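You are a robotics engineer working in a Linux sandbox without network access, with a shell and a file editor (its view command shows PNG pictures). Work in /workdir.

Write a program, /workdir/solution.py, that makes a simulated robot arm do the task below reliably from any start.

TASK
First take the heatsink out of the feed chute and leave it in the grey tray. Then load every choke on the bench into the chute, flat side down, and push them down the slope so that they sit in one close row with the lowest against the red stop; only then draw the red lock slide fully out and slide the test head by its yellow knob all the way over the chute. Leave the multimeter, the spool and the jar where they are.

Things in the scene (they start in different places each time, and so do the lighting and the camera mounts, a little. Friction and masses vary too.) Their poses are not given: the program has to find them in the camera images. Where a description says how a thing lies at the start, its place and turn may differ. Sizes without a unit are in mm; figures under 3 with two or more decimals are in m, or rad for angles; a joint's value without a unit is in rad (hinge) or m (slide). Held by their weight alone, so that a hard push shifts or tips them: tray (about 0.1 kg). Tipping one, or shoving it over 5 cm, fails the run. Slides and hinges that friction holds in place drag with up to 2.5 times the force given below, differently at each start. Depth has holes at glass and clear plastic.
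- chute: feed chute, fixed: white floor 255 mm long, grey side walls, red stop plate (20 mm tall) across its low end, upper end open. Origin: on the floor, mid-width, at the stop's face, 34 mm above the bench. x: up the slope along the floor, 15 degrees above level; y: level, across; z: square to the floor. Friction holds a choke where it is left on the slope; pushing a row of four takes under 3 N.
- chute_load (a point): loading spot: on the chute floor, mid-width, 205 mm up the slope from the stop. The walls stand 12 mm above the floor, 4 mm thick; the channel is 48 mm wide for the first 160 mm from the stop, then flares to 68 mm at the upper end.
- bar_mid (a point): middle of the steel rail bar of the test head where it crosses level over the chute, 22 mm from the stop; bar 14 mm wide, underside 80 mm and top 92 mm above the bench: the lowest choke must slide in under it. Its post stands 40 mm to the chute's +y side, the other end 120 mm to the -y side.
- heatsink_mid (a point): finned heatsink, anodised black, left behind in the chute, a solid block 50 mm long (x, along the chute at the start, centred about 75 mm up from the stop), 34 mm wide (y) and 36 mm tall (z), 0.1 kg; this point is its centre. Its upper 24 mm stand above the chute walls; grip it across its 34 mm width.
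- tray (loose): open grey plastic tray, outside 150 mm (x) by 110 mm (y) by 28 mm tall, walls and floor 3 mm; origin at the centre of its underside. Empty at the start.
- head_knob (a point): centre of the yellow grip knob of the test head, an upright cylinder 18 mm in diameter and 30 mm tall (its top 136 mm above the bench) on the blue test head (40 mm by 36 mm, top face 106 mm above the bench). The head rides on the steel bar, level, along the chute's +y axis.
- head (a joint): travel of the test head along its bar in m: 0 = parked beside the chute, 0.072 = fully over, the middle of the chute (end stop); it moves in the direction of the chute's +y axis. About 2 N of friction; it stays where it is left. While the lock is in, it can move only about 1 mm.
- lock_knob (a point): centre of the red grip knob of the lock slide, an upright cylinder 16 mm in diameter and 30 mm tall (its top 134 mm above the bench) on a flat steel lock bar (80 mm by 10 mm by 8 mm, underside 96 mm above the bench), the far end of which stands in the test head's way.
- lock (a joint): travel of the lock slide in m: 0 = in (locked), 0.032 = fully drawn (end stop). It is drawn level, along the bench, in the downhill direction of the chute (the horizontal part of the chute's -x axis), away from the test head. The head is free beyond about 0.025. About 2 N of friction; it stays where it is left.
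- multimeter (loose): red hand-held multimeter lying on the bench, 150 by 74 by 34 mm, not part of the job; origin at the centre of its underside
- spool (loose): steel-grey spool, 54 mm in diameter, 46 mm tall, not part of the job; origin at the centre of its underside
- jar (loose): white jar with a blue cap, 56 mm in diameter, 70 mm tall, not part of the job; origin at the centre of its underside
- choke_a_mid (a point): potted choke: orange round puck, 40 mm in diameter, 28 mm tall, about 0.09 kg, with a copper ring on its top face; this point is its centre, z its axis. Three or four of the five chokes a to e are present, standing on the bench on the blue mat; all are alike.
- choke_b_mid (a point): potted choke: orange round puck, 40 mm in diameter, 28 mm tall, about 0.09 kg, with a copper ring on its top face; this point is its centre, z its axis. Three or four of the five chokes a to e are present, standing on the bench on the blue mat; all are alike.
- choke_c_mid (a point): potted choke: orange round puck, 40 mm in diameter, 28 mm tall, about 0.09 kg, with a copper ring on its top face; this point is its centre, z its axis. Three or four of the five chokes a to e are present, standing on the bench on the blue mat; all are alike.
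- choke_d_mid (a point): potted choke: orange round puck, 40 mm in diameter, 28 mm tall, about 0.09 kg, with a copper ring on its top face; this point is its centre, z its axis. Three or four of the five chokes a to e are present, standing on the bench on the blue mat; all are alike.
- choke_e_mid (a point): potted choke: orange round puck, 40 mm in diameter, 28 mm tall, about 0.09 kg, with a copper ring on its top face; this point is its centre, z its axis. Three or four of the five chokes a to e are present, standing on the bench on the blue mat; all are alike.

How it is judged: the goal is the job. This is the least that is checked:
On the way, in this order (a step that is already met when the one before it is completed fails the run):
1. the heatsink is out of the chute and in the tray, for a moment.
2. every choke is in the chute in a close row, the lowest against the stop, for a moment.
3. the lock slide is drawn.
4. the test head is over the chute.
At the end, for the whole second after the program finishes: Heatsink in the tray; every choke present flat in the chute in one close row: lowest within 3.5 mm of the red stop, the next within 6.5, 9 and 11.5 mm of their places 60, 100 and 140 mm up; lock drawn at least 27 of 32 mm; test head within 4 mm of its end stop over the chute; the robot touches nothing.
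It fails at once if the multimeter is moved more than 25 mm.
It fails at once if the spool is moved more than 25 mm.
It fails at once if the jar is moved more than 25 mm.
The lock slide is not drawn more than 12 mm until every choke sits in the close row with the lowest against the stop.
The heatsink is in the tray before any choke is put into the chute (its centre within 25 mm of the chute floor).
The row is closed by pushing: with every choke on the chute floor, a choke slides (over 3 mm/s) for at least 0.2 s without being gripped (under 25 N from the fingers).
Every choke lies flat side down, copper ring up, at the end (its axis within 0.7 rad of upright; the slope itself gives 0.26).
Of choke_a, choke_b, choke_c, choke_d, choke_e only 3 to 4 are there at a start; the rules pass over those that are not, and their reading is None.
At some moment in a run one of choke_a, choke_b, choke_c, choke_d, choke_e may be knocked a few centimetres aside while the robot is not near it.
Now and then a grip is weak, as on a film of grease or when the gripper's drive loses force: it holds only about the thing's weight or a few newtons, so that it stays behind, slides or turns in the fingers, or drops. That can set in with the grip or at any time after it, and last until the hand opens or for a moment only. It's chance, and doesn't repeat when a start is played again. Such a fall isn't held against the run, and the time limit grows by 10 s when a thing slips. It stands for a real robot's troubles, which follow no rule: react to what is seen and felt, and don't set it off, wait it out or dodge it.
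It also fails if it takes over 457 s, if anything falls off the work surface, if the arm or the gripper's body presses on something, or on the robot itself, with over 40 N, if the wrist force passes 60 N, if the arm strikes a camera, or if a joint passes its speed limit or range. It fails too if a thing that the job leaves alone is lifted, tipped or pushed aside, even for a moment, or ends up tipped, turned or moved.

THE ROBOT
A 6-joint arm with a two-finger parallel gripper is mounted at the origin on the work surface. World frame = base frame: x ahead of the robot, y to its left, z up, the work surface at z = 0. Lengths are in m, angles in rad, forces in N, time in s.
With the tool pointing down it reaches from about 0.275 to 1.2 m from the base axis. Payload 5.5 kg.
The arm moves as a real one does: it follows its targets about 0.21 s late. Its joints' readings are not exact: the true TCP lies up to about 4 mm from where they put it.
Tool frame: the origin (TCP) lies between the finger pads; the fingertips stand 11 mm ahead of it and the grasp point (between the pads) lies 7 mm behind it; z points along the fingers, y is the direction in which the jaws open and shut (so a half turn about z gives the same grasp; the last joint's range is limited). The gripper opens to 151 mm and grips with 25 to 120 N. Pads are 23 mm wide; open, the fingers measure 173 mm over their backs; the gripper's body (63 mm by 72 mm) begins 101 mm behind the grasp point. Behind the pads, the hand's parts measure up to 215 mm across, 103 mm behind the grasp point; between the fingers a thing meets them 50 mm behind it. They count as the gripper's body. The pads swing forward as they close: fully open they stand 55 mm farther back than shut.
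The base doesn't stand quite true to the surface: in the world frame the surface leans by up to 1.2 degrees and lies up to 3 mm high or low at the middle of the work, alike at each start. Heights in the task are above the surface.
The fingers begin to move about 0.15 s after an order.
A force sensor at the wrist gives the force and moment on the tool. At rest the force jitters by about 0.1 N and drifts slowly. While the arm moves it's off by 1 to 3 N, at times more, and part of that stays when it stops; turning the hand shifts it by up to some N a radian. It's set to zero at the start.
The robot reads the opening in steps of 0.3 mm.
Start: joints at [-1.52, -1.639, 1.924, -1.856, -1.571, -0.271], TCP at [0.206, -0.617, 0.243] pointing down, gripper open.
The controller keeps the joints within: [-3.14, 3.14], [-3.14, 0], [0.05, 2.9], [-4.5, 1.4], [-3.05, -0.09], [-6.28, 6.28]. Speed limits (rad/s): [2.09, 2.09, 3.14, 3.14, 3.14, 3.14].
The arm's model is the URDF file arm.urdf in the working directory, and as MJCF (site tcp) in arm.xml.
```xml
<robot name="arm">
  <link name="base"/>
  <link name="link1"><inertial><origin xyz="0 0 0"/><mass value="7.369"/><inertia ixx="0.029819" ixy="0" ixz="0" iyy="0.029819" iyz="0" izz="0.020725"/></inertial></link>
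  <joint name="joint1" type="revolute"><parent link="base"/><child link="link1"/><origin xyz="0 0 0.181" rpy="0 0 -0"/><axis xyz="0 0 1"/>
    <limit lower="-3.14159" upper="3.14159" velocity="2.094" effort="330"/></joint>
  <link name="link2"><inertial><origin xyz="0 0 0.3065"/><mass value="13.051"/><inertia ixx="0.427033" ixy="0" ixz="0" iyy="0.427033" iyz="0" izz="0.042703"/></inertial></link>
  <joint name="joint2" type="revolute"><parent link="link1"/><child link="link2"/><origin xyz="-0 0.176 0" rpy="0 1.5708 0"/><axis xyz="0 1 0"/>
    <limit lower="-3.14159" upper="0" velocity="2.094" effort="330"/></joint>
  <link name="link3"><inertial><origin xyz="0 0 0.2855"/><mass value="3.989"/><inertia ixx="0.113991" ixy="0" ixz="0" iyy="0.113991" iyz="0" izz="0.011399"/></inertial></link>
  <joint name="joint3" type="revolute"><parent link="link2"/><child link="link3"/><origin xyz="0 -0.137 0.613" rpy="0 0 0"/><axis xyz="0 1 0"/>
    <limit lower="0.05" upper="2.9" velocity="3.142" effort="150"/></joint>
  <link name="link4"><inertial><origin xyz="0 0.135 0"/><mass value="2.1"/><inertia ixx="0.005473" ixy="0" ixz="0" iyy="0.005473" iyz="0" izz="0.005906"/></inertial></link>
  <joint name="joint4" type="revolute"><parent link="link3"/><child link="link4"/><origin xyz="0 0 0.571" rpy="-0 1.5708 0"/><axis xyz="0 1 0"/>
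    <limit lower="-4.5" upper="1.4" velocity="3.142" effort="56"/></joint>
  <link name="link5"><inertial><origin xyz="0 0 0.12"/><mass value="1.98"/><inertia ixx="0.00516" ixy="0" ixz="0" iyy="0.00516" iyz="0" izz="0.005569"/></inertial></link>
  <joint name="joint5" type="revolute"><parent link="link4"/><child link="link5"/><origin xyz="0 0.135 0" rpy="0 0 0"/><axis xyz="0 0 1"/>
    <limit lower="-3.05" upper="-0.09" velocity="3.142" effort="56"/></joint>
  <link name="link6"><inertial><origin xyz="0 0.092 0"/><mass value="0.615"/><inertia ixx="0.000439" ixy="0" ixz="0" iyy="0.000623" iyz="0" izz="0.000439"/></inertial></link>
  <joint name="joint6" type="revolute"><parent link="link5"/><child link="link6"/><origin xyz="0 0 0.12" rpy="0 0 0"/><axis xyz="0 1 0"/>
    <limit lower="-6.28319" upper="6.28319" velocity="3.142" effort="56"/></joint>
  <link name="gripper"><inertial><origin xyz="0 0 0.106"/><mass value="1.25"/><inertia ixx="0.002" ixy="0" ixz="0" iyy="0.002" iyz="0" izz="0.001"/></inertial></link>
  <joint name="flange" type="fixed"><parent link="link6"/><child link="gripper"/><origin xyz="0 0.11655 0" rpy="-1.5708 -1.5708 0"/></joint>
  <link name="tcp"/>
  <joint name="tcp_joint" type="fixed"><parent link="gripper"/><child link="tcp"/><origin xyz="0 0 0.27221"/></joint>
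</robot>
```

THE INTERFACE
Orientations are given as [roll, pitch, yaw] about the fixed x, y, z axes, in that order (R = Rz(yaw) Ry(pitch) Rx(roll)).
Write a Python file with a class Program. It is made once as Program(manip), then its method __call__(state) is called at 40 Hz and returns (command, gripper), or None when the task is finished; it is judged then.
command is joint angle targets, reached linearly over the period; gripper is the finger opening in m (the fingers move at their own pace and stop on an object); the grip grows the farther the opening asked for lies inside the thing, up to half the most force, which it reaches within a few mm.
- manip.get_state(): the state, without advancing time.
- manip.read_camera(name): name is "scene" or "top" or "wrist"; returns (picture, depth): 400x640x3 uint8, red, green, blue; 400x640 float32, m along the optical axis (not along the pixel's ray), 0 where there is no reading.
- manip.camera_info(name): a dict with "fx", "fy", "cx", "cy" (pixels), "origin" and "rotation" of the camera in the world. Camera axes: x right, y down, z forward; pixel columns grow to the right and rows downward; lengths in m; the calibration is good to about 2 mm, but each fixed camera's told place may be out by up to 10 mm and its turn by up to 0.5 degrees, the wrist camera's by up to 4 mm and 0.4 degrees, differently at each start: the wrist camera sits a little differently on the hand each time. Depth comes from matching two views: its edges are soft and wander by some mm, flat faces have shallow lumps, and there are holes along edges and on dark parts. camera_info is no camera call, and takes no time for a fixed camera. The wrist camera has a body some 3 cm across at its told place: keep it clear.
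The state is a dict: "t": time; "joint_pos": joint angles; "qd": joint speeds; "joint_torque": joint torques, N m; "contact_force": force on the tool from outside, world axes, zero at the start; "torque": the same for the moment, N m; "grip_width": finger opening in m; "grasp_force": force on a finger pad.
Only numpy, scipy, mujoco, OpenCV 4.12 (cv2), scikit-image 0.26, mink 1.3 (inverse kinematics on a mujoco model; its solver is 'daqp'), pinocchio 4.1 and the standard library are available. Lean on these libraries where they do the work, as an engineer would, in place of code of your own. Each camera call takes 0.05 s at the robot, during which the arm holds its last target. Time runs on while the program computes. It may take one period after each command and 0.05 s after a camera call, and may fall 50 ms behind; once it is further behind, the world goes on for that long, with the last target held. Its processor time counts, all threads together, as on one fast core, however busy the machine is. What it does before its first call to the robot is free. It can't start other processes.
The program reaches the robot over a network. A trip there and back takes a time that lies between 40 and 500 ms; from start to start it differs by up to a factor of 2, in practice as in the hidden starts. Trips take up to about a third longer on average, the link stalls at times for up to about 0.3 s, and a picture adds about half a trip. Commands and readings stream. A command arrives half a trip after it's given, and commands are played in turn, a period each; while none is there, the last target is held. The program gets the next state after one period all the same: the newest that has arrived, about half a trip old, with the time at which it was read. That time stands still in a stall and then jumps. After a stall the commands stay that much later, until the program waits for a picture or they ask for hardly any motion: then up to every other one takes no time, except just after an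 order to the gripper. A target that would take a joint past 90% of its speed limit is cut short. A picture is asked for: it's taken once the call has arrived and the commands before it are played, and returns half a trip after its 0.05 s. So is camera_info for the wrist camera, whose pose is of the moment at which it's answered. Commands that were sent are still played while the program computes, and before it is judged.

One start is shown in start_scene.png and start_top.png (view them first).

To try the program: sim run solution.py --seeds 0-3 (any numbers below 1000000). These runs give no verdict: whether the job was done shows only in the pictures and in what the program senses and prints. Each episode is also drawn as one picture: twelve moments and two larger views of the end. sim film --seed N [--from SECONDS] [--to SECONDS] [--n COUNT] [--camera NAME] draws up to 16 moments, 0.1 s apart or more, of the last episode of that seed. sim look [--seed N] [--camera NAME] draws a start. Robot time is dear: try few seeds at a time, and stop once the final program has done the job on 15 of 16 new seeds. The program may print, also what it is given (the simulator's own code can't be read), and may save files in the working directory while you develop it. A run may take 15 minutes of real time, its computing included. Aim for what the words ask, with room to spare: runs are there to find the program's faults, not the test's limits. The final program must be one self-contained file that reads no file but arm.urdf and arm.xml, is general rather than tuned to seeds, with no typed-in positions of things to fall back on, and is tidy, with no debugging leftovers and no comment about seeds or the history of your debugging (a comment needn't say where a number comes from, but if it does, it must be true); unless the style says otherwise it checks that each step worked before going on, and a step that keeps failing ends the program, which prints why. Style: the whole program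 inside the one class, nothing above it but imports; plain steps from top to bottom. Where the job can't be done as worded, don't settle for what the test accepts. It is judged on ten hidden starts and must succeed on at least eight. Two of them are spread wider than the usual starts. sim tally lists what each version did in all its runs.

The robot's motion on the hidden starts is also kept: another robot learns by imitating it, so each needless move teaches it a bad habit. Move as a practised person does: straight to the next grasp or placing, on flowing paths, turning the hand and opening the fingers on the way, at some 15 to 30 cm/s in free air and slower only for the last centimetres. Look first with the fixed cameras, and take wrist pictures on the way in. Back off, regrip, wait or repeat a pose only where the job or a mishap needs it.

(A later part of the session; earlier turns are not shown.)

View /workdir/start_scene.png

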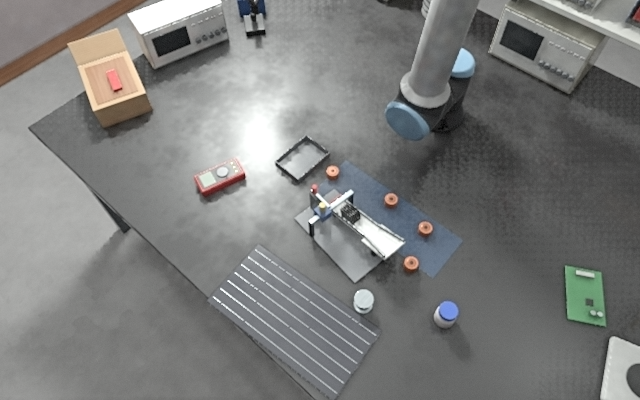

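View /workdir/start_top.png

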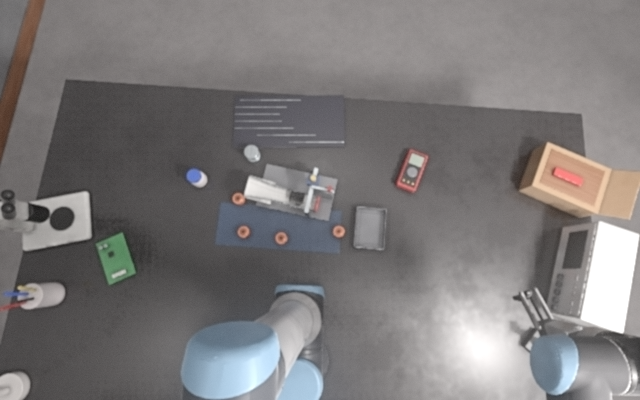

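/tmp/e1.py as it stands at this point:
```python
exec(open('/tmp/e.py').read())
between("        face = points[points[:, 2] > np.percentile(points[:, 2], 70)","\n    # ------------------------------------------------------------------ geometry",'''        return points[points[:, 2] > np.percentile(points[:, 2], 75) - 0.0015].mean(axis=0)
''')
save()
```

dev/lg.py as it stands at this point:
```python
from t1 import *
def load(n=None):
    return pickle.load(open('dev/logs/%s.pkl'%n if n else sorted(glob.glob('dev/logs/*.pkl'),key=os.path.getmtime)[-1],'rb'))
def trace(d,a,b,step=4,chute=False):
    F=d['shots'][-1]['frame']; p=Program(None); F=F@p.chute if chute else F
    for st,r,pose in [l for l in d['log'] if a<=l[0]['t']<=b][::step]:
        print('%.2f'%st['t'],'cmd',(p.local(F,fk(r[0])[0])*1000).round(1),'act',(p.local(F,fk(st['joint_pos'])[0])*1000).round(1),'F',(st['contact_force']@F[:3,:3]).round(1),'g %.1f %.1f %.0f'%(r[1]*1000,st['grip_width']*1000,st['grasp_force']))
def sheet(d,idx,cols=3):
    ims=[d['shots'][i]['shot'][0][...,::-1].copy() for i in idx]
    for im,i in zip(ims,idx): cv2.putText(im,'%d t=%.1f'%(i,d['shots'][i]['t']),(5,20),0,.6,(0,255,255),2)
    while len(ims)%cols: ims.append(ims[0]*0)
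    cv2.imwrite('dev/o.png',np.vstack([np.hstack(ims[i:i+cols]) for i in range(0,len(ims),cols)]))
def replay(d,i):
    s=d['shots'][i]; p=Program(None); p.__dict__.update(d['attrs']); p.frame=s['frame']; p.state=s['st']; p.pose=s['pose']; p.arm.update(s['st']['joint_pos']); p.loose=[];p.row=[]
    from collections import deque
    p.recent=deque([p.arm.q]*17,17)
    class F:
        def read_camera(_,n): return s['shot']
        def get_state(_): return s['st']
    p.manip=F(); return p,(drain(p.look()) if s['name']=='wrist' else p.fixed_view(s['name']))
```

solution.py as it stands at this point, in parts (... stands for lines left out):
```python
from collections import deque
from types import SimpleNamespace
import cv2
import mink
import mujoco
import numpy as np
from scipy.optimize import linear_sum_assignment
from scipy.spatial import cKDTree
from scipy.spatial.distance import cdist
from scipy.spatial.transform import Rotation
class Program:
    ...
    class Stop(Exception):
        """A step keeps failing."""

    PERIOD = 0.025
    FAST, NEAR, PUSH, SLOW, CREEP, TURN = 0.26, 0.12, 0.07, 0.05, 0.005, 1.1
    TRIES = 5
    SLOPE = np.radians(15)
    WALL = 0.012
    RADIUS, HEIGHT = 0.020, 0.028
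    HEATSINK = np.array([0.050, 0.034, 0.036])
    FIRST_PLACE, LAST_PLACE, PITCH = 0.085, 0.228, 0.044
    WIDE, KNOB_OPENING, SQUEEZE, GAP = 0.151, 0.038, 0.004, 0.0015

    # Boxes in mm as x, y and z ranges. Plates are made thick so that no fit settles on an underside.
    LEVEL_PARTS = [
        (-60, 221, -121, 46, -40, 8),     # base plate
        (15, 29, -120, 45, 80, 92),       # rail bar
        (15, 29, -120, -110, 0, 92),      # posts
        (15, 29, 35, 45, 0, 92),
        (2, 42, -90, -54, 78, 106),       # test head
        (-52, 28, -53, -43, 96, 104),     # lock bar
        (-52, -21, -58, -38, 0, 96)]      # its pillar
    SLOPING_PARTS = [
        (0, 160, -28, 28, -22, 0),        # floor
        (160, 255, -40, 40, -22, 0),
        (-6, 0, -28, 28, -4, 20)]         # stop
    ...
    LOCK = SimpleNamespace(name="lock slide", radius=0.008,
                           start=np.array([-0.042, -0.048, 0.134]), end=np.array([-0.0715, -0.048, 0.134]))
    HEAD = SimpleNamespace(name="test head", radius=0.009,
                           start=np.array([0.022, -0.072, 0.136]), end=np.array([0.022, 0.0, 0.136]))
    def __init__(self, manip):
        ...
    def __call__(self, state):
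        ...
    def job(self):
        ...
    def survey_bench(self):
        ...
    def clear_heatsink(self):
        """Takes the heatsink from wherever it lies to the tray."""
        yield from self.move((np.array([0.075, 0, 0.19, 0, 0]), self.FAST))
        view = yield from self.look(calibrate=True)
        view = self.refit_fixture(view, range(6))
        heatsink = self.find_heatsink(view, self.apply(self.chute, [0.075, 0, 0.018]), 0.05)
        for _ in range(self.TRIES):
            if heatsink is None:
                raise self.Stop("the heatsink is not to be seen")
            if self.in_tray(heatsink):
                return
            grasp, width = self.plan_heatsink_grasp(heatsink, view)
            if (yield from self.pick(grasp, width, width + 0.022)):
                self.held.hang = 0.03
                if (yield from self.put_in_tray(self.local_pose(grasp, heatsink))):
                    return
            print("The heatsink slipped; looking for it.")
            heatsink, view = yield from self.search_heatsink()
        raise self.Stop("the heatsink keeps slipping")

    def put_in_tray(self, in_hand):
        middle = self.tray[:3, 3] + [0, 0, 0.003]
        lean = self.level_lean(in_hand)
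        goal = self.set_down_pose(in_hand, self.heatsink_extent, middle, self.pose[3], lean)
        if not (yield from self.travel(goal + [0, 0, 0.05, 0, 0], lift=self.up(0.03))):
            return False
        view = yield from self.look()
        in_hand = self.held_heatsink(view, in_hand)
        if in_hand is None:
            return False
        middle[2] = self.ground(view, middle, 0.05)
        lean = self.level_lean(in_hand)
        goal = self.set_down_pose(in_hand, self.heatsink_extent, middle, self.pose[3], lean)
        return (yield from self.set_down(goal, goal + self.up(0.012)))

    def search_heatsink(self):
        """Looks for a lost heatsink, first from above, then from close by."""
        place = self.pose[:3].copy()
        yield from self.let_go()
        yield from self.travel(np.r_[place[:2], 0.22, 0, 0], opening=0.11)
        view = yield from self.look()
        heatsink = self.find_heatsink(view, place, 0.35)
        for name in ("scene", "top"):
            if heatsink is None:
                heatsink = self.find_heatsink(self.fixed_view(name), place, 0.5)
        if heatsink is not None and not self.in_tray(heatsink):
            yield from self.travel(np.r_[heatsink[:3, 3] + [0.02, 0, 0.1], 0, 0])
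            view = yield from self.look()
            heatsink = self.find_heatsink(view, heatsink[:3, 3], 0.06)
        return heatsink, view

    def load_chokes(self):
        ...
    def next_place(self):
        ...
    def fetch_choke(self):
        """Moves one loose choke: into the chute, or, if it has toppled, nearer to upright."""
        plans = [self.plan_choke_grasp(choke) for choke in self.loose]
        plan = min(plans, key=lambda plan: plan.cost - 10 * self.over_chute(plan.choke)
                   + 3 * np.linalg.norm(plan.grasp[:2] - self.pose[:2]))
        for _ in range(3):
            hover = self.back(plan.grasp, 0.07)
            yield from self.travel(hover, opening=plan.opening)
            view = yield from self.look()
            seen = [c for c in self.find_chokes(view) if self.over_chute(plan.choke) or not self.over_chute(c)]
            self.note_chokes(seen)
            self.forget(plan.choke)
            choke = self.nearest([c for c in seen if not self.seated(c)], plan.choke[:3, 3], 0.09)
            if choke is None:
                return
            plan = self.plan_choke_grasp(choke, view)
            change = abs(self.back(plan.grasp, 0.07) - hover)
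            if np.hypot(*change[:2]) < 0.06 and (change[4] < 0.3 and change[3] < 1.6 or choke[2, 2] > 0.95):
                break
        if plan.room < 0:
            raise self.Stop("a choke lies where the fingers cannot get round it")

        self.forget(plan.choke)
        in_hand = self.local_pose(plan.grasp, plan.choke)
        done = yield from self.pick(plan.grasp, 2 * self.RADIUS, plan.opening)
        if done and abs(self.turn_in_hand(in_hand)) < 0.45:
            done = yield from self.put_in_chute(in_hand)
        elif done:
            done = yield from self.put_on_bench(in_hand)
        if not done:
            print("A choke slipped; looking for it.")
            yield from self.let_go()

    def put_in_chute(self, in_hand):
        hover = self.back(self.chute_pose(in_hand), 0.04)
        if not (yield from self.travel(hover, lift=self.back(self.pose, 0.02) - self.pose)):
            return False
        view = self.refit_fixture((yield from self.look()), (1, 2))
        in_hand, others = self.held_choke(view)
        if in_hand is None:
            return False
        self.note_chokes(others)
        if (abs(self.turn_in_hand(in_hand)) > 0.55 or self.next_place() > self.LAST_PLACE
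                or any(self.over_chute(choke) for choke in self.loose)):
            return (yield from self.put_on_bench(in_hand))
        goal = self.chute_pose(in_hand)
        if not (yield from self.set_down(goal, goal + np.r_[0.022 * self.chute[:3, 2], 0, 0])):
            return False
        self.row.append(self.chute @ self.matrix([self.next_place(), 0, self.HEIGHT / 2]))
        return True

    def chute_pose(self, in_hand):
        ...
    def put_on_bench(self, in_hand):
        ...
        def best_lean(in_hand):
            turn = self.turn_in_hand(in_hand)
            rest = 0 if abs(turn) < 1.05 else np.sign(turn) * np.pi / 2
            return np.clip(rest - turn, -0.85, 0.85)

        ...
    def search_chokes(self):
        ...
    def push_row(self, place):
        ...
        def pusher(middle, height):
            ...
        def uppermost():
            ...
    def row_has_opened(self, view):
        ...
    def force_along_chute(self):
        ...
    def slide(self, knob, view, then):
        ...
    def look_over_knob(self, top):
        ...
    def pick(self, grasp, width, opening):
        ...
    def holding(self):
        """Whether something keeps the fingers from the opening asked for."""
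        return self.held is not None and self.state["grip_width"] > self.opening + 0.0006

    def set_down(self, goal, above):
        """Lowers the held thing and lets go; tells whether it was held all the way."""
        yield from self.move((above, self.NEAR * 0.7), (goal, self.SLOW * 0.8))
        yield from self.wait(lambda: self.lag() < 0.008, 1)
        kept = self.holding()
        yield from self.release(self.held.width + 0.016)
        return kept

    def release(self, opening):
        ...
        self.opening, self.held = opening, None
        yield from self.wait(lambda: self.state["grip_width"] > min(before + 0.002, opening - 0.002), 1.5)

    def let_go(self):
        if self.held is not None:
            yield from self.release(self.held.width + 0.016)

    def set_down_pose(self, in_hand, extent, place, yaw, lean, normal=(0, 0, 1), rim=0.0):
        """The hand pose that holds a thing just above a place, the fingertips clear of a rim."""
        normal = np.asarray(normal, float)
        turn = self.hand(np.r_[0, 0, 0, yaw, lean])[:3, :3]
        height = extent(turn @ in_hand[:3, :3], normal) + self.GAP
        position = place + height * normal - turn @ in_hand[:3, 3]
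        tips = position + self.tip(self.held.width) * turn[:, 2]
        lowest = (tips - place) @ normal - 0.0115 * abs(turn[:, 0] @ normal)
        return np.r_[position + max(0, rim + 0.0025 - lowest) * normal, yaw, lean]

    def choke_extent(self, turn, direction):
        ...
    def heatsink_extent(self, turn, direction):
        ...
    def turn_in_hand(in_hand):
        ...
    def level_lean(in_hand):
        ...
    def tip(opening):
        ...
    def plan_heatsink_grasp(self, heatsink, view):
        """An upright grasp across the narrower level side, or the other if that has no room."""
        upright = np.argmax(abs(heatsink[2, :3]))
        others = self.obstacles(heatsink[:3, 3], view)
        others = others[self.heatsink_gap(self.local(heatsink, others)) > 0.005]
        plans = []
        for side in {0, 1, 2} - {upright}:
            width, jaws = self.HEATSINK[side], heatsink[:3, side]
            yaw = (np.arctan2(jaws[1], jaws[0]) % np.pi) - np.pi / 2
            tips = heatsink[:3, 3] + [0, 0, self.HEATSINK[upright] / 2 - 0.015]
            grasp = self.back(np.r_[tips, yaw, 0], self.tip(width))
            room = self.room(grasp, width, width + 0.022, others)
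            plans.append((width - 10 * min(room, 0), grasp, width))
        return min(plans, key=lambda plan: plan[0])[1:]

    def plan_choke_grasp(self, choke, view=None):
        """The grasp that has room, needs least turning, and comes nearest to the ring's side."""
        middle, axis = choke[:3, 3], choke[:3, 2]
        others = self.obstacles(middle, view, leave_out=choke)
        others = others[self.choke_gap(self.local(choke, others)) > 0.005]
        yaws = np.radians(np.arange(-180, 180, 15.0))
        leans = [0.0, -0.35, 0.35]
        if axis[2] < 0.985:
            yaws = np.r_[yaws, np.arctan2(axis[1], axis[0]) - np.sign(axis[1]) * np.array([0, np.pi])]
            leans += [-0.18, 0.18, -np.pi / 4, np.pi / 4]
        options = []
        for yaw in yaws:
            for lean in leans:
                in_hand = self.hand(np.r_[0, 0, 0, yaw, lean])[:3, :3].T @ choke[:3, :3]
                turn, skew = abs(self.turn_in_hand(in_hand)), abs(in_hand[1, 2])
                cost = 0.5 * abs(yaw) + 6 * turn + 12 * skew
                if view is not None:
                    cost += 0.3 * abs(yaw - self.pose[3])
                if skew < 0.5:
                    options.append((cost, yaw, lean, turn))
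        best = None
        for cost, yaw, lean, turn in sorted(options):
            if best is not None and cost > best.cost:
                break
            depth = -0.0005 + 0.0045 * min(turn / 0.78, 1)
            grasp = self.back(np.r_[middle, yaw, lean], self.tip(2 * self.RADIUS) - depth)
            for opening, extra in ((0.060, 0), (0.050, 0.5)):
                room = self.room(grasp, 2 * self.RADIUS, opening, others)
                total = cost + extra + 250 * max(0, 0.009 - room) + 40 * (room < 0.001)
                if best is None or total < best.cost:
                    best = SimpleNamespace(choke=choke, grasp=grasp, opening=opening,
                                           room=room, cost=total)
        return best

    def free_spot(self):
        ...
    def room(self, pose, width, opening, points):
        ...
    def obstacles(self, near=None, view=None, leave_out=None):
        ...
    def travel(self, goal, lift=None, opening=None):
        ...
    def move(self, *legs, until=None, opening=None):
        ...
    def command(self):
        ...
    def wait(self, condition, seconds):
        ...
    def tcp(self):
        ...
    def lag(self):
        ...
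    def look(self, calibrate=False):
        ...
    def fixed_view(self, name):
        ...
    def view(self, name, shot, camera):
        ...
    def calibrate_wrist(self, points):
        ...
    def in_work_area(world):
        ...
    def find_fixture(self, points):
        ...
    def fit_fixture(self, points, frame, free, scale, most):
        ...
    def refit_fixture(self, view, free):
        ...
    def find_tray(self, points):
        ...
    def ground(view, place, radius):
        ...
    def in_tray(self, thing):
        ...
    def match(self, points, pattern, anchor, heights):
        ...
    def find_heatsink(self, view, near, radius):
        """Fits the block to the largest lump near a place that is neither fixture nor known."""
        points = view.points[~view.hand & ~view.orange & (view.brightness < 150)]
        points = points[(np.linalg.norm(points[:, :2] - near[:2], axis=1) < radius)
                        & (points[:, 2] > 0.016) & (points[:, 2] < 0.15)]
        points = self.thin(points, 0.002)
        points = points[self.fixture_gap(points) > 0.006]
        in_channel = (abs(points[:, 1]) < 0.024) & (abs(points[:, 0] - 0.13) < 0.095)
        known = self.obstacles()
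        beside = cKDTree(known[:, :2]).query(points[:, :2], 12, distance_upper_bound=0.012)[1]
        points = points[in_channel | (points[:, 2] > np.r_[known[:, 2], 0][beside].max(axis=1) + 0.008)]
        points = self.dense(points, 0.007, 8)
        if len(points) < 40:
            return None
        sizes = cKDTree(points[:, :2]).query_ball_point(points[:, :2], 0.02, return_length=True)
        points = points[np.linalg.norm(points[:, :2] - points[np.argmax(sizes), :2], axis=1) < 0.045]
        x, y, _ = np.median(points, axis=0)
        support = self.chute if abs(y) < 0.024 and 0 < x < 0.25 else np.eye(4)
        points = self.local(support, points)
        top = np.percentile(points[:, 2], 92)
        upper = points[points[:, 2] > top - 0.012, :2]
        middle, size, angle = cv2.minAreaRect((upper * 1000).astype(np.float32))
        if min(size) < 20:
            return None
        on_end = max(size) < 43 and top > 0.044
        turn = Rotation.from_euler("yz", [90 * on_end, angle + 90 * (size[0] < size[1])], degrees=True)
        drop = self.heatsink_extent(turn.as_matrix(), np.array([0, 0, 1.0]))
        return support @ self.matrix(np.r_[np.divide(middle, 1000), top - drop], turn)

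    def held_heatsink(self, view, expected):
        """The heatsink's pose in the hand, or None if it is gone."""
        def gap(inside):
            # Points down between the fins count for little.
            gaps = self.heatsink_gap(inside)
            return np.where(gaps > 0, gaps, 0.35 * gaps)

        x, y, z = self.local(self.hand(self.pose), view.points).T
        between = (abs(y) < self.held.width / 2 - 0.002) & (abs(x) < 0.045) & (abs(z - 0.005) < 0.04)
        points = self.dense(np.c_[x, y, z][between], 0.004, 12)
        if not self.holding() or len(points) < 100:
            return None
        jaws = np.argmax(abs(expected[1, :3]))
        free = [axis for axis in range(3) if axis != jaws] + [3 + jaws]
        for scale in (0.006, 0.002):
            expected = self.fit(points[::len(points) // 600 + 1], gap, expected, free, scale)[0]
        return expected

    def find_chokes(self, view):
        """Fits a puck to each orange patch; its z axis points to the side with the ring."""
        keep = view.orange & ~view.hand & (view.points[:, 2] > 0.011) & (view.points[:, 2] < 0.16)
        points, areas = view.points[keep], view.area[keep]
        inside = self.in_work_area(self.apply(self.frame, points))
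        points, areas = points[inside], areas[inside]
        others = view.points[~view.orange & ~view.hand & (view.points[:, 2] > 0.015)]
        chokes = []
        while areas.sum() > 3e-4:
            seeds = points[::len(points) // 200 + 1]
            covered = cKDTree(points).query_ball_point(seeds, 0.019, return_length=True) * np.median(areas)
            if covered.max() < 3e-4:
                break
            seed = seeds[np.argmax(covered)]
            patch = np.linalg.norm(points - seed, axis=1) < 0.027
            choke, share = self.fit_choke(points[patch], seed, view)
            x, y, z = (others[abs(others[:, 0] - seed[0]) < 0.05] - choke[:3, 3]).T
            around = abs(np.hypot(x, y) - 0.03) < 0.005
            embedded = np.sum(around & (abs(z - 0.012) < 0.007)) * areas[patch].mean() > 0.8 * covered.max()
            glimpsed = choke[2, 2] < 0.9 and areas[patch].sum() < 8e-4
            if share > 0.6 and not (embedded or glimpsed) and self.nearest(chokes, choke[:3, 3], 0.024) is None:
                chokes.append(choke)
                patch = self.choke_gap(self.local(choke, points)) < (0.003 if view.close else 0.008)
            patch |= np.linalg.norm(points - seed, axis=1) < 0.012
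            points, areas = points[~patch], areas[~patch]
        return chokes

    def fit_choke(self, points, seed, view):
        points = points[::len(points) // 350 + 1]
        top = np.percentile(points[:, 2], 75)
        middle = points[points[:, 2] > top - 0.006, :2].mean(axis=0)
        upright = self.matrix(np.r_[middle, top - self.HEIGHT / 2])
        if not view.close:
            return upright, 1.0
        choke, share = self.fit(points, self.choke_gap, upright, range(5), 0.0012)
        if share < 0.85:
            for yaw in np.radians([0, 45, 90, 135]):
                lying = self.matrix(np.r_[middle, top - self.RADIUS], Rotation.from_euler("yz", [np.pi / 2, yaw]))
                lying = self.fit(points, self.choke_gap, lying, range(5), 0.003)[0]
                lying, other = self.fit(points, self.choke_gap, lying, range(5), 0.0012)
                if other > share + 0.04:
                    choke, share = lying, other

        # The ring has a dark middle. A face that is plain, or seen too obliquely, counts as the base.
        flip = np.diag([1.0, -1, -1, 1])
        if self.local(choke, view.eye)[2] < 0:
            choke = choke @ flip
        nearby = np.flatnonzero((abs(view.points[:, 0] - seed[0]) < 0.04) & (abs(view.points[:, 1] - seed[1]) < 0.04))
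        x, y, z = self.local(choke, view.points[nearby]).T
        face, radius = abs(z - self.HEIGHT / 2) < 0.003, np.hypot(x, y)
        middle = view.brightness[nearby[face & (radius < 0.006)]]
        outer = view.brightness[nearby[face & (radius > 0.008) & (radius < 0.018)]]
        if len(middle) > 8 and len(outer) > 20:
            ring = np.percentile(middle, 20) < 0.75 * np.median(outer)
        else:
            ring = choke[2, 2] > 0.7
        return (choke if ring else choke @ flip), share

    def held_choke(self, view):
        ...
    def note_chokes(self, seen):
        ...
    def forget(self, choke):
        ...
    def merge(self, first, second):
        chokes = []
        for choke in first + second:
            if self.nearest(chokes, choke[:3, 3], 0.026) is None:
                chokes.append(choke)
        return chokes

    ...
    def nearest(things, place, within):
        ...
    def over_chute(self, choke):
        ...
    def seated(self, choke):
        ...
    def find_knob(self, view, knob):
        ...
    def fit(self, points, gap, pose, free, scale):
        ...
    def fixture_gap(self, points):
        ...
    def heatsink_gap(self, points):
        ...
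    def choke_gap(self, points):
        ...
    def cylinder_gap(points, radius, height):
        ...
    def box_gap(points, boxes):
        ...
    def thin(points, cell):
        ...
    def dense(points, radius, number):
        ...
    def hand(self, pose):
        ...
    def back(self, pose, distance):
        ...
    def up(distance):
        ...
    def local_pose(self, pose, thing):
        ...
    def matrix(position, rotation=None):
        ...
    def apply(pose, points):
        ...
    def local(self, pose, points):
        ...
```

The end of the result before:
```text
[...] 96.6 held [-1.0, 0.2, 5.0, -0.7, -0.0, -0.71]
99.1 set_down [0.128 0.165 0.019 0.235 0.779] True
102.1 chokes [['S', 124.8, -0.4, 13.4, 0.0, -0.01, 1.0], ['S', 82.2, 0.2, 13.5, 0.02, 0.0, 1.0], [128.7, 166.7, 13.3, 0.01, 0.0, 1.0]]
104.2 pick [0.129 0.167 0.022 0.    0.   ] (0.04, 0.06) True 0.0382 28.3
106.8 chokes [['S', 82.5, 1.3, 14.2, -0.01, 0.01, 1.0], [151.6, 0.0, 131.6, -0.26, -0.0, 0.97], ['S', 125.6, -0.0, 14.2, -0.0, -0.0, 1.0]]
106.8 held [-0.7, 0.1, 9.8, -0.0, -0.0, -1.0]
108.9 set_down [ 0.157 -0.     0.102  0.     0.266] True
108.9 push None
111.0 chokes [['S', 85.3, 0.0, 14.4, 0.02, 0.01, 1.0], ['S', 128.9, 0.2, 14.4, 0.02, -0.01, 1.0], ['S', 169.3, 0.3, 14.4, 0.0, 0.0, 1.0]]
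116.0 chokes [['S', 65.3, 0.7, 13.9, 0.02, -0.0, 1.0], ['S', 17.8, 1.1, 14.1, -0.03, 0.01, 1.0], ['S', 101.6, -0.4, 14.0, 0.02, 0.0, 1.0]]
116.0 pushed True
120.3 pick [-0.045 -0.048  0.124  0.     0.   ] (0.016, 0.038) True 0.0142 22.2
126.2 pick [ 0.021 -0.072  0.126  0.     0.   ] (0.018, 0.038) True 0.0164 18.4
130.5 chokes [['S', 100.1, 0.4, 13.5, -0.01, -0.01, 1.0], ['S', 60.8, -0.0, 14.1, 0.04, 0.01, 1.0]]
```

```bash
cd /workdir; sim film --seed 11 --from 8 --to 26.1 --n 16 --camera wrist; sim film --seed 11 --from 8 --to 26.1 --n 16 --camera scene; ls -t pics | head -3
```

```text
picture: /workdir/pics/part_1_11.png
picture: /workdir/pics/part_2_11.png
part_2_11.png
part_1_11.png
film_29_11.png
```

View /workdir/pics/part_1_11.png

View /workdir/pics/film_29_11.png

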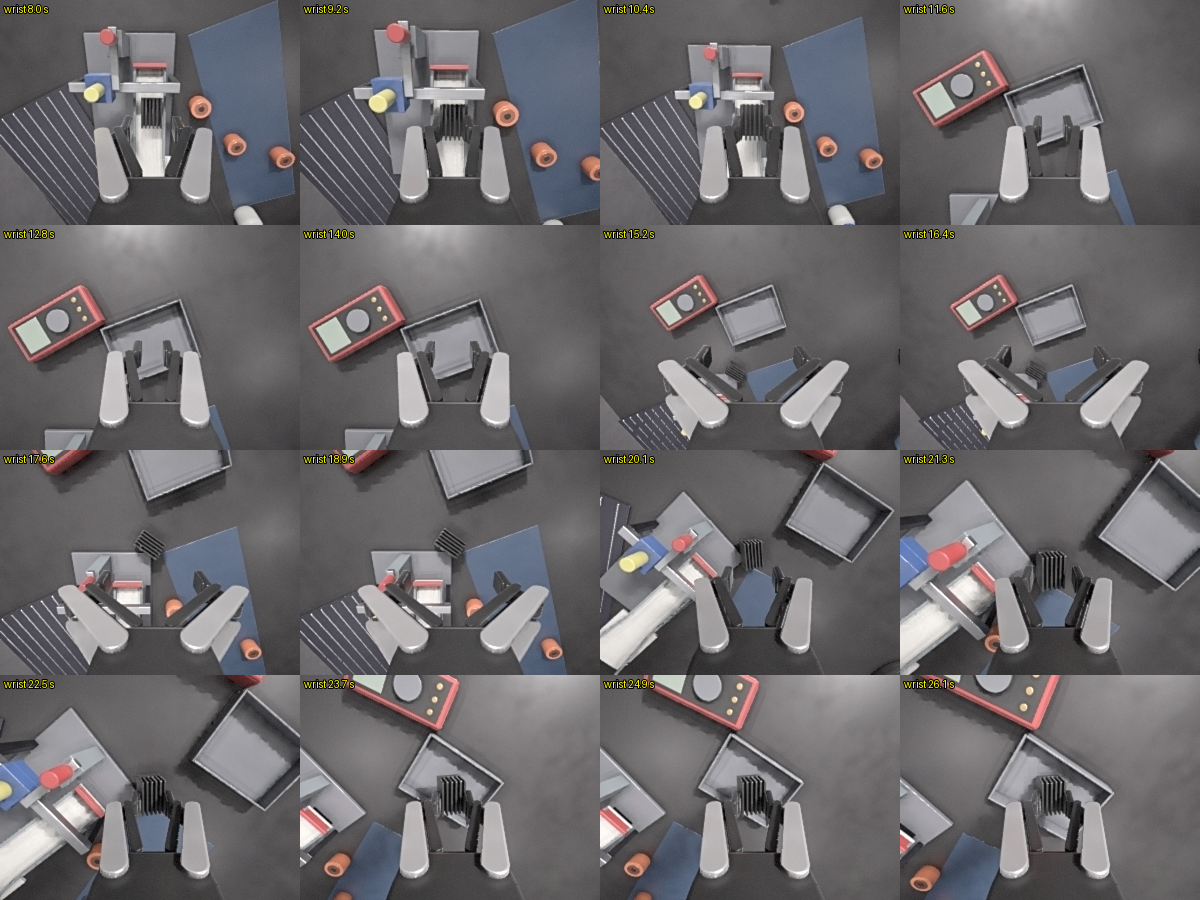

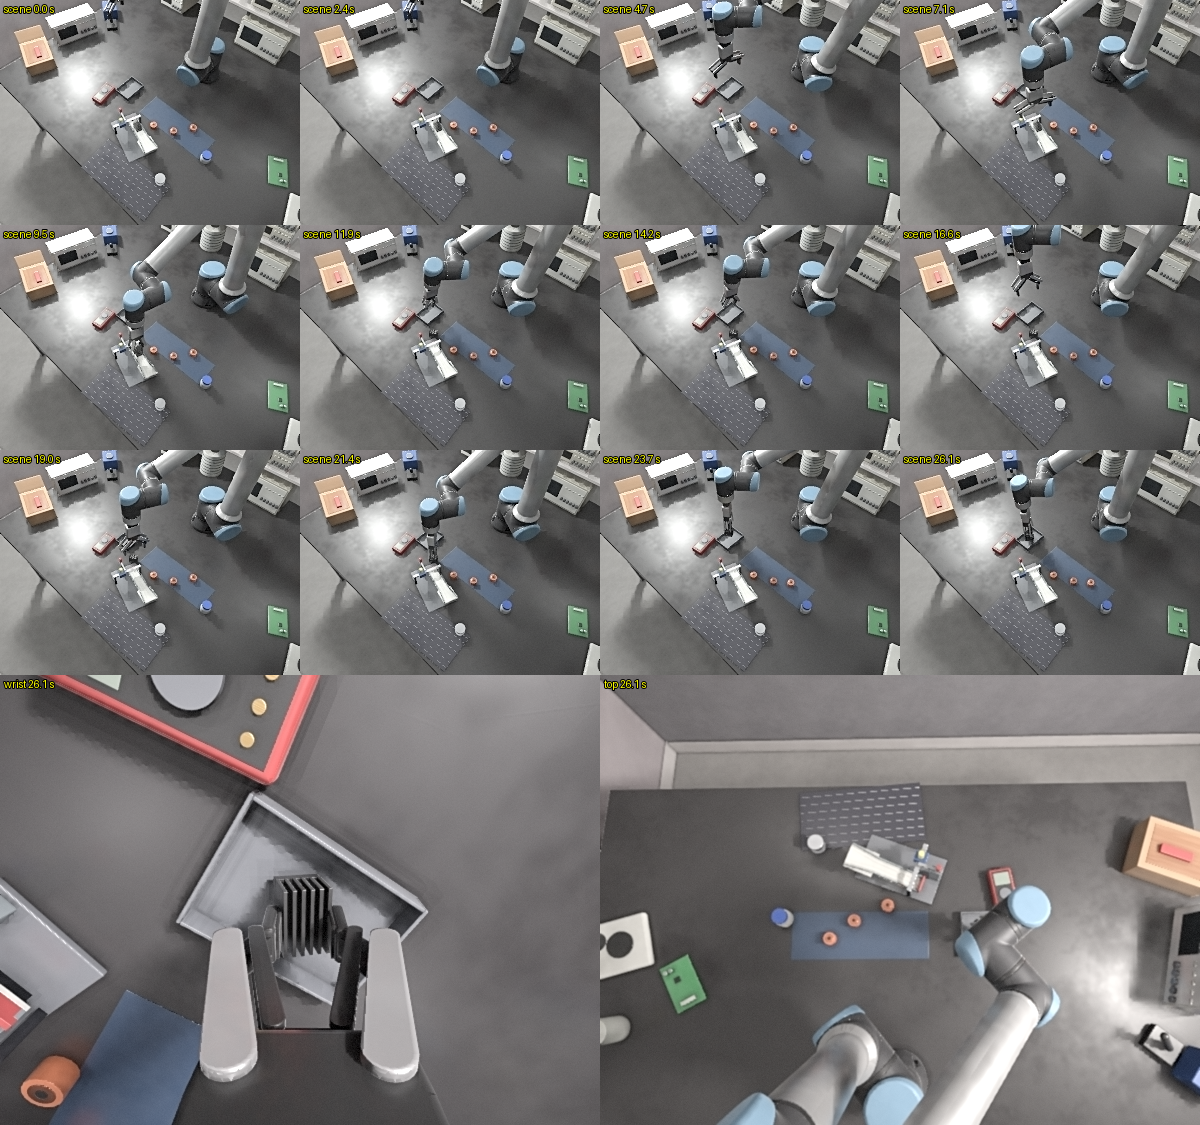

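```bash
cd /workdir; cat > /tmp/e1.py <<'E'
exec(open('/tmp/e.py').read())
between("            grasp, width = self.plan_heatsink_grasp","            print(\"The heatsink slipped",'''            grasp, width, opening = self.plan_heatsink_grasp(heatsink, view)
            if (yield from self.pick(grasp, width, opening)):
                # However it really lay, it reaches no lower than what it lay on.
                lying = np.linalg.inv(self.support(heatsink[:3, 3])) @ heatsink
                spare = np.clip(lying[2, 3] - self.heatsink_extent(lying[:3, :3], self.UP), 0, 0.02)
                self.held.hang = 0.03 + spare
                if (yield from self.put_in_tray(self.local_pose(grasp, heatsink), spare)):
                    return
''')
between("    def put_in_tray(","    def search_heatsink",'''    def put_in_tray(self, in_hand, spare):
        def goal(in_hand, floor):
            place = self.tray[:3, 3] + (floor + spare) * self.UP
            return self.set_down_pose(in_hand, self.heatsink_extent, place, self.pose[3], self.level_lean(in_hand))

        if not (yield from self.travel(goal(in_hand, 0.003) + self.up(0.05), lift=self.up(0.03))):
            return False
        view = yield from self.look()
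        seen = self.held_heatsink(view, in_hand)
        if seen is None:
            return False
        floor = self.ground(view, self.tray[:3, 3], 0.05)
        pose = goal(seen, floor)
        pose[2] = max(pose[2], goal(in_hand, floor)[2])
        return (yield from self.set_down(pose, pose + self.up(0.012)))

''')
rep("    WALL = 0.012\n","    UP = np.array([0, 0, 1.0])\n    WALL = 0.012\n")
rep('''        x, y, _ = np.median(points, axis=0)
        support = self.chute if abs(y) < 0.024 and 0 < x < 0.25 else np.eye(4)
''','''        support = self.support(np.median(points, axis=0))
''')
rep("on_end = max(size) < 43 and top > 0.044","on_end = max(size) < 45 and top > 0.044")
rep("np.array([0, 0, 1.0]))\n        return support","self.UP)\n        return support")
rep("    def held_heatsink(",'''    def support(self, place):
        """The frame of what lies under a place: the chute's floor or the bench."""
        return self.chute if abs(place[1]) < 0.024 and 0 < place[0] < 0.25 else np.eye(4)

    def held_heatsink(''')
rep("normal=(0, 0, 1), rim=0.0):","normal=UP, rim=0.0):")
rep("        normal = np.asarray(normal, float)\n","")
between("            room = self.room(grasp, width, width + 0.022","    def plan_choke_grasp",'''            for opening, extra in ((width + 0.022, 0), (width + 0.012, 0.02)):
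                room = self.room(grasp, width, opening, others)
                plans.append((width + extra - 10 * min(room, 0.002), room, grasp, width, opening))
        _, room, *plan = min(plans, key=lambda plan: plan[0])
        if room < -0.003:
            raise self.Stop("the heatsink lies where the fingers cannot get round it")
        return plan

''')
between("        leans = [0.0, -0.35, 0.35]","        return best",'''        if axis[2] < 0.985:
            yaws = np.r_[yaws, np.arctan2(axis[1], axis[0]) - np.sign(axis[1]) * np.array([0, np.pi])]
        yaws, leans = np.reshape(np.meshgrid(yaws, [0, -0.18, 0.18, -0.35, 0.35, -0.78, 0.78]), (2, -1))
        hands = Rotation.from_euler("ZYX", np.c_[np.pi + yaws, leans, np.full(len(yaws), np.pi)])
        x, y, z = hands.inv().apply(axis).T
        turns, by_faces = abs(np.arctan2(x, -z)), abs(y) > 0.98
        costs = 0.5 * abs(yaws) + np.where(by_faces, 16 + 6 * abs(leans), 6 * turns + 12 * abs(y))
        if view is not None:
            costs += 0.3 * abs(yaws - self.pose[3])
        best = None
        for i in np.argsort(costs):
            if best is not None and costs[i] > best.cost:
                break
            if abs(y[i]) > 0.5 and not by_faces[i]:
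                continue
            # The fingertips stop at an upright choke's middle, so that they stay above the chute's walls.
            width = self.HEIGHT if by_faces[i] else 2 * self.RADIUS
            depth = -0.0005 + (0 if by_faces[i] else 0.0045 * min(turns[i] / 0.78, 1))
            grasp = self.back(np.r_[middle, yaws[i], leans[i]], self.tip(width) - depth)
            for opening, extra in ((width + 0.02, 0), (width + 0.01, 0.5)):
                room = self.room(grasp, width, opening, others)
                cost = costs[i] + extra + 250 * max(0, 0.009 - room) + 40 * (room < 0.001)
                if best is None or cost < best.cost:
                    best = SimpleNamespace(choke=choke, grasp=grasp, width=width, opening=opening,
                                           room=room, cost=cost)
''')
rep("self.pick(plan.grasp, 2 * self.RADIUS, plan.opening)","self.pick(plan.grasp, plan.width, plan.opening)")
rep("if done and abs(self.turn_in_hand(in_hand)) < 0.45:","if done and -in_hand[2, 2] > 0.85 and abs(self.turn_in_hand(in_hand)) < 0.45:")
rep('''            turn = self.turn_in_hand(in_hand)
            rest =''','''            turn = self.turn_in_hand(in_hand) if abs(in_hand[1, 2]) < 0.7 else 0
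            rest =''')
rep('''        if in_hand is None:
            return False
        self.note_chokes(others)
''','''        self.note_chokes(others)
        if in_hand is None:
            return False
''')
rep('''        return self.held is not None and self.state["grip_width"] > self.opening + 0.0006''','''        return self.held is not None and (self.state["grasp_force"] > 3
                                          or self.state["grip_width"] > self.opening + 0.0006)''')
rep('''        yield from self.move((above, self.NEAR * 0.7), (goal, self.SLOW * 0.8))
''','''        # With the grip eased to some 20 N, a thing that touches early slides and does not load the wrist.
        eased = self.opening + max(0, self.state["grasp_force"] - 20) / 9000
        yield from self.move((above, self.NEAR * 0.7), (goal, self.SLOW * 0.8), opening=eased)
''')
rep("                if other > share + 0.04:","                lowest = lying[2, 3] - self.choke_extent(lying[:3, :3], self.UP)\n                if other > share + 0.04 and lowest > -0.005:")
rep("            ring = np.percentile(middle, 20) < 0.75 * np.median(outer)\n","            ring = np.percentile(middle, 20) < 0.75 * np.median(outer)\n            self.DBG=(round(np.percentile(middle, 10)/np.median(outer),2),len(middle),len(outer),round(self.local(choke, view.eye)[2]/np.linalg.norm(self.local(choke, view.eye)),2), round(share,2))#DBG\n")
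rep("        flip = np.diag([1.0, -1, -1, 1])\n","        flip = np.diag([1.0, -1, -1, 1])\n        self.DBG=None#DBG\n")
rep("                chokes.append(choke)\n                patch","                chokes.append(choke)\n                if view.close: print('RING',(choke[:3,3]*1000).round(),choke[:3,2].round(2),*(self.DBG or ()))#DBG\n                patch")
save()
E
python /tmp/e1.py; cd dev; python -c "
from lg import *
for n in (2245926,2248336,2248630,2241001):
    d=load(n)
    for i in range(3,len(d['shots'])):
        p,v=replay(d,i); p.find_chokes(v)
" > /tmp/ring.txt; wc -l /tmp/ring.txt; awk '{r=$(NF-4); if (r+0>0.6 || $NF ~ /]/ || $(NF-1)<0.5) print}' /tmp/ring.txt
```

```text
206 /tmp/ring.txt
RING [191. 111.  15.] [-0.01 -0.05  1.  ] 0.64 11 45 0.3 0.94
RING [-10. 167.  84.] [ 0.96 -0.28  0.03] 0.47 54 386 0.38 0.99
RING [213. 170.  15.] [-0.01 -0.01  1.  ] 0.42 36 282 0.46 0.99
RING [102. 138. 100.] [ 1.   -0.03 -0.01] 0.65 70 401 0.38 0.99
RING [105. 140.  18.] [ 1.   -0.03 -0.  ] 0.6 10 57 0.04 1.0
RING [ -9. 170.  19.] [ 0.96 -0.28 -0.02]
RING [107. 141.  20.] [ 1.   -0.03  0.  ] 0.99 43 303 0.48 1.0
RING [75. -2. 70.] [-0.26  0.01  0.97] 0.61 88 625 0.57 1.0
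RING [104. 139.  19.] [ 1.   -0.01  0.01] 0.33 46 313 0.46 0.99
RING [-10. 172.  17.] [-0.96  0.28  0.01]
RING [106. 143.  18.] [ 1.   -0.01  0.  ] 0.95 12 83 0.19 0.99
RING [104. 140.  19.] [ 1.   -0.03  0.01] 0.26 25 276 0.45 0.98
RING [ -7. 170.  19.] [ 0.96 -0.26  0.01]
RING [107. 138.  99.] [-0.07  0.    1.  ] 0.63 73 467 0.44 0.99
RING [-10. 170.  18.] [-0.96  0.29  0.01]
RING [ -9. 171.  19.] [-0.96  0.27  0.01]
RING [ -6. 169.  20.] [ 0.96 -0.28  0.01] 0.9 107 762 0.89 1.0
RING [-11. 168.  19.] [ 0.96 -0.28  0.02] 0.3 33 336 0.48 0.98
RING [-10. 167.  89.] [-0.  0.  1.] 0.68 65 383 0.38 0.99
RING [82. -1. 71.] [-0.25  0.    0.97] 0.64 35 205 0.46 0.86
RING [16.  2. 54.] [-0.26 -0.    0.97]
RING [297.  83.  14.] [-0.02  0.01 -1.  ] 1.0 43 278 0.85 0.99
RING [296.  79.  16.] [-0.01  0.01 -1.  ] 1.0 98 689 0.91 0.99
RING [118.  -4.  84.] [ 0.22 -0.   -0.97] 0.8 38 251 0.36 0.99
RING [313. 138. 101.] [1.   0.08 0.  ] 0.99 180 1291 0.93 1.0
RING [310. 135.  22.] [ 1.    0.09 -0.01] 0.33 53 335 0.45 1.0
RING [118.  -4.  84.] [-0.26 -0.02  0.97]
RING [313. 138. 101.] [-0.01 -0.01  1.  ] 0.52 58 385 0.36 1.0
RING [17.  1. 53.] [-0.24  0.01  0.97]
RING [60.  2. 65.] [-0.2   0.    0.98] 0.63 59 292 0.98 0.87
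RING [ 85. 126.  15.] [-0.03 -0.04  1.  ]
RING [ 40. 181.  13.] [-0.05  0.07  1.  ]
RING [119.  -3.  86.] [ 0.97 -0.06  0.25] 0.99 46 292 0.35 0.98
RING [118.  -4.  86.] [ 0.97 -0.07  0.25]
RING [118.  -7.  89.] [ 0.96 -0.08  0.26] 0.62 81 550 0.68 1.0
RING [75. -1. 72.] [-0.25 -0.    0.97] 0.65 62 459 0.68 0.95
RING [118.  -5.  86.] [ 0.96 -0.11  0.26]
RING [133. 167.  60.] [ 0.97 -0.25 -0.  ] 1.0 53 316 0.32 0.98
RING [133. 167.  19.] [ 0.97 -0.24 -0.01] 0.96 19 152 0.17 1.0
RING [76.  0. 68.] [-0.23  0.01  0.97]
RING [132. 167.  20.] [ 0.97 -0.24 -0.02] 0.97 33 219 0.33 0.99
RING [131. 165.  21.] [ 0.97 -0.25  0.01] 0.72 46 319 0.45 0.99
RING [79.  1. 69.] [-0.27  0.    0.96] 0.62 374 2659 0.7 0.96
RING [120.   0.  80.] [-0.26 -0.01  0.96] 0.62 217 1507 0.62 0.99
RING [133. 167. 100.] [ 0.01 -0.    1.  ] 0.65 65 402 0.37 0.99
RING [56.  0. 64.] [-0.23  0.01  0.97] 0.64 15 323 0.99 0.89
```

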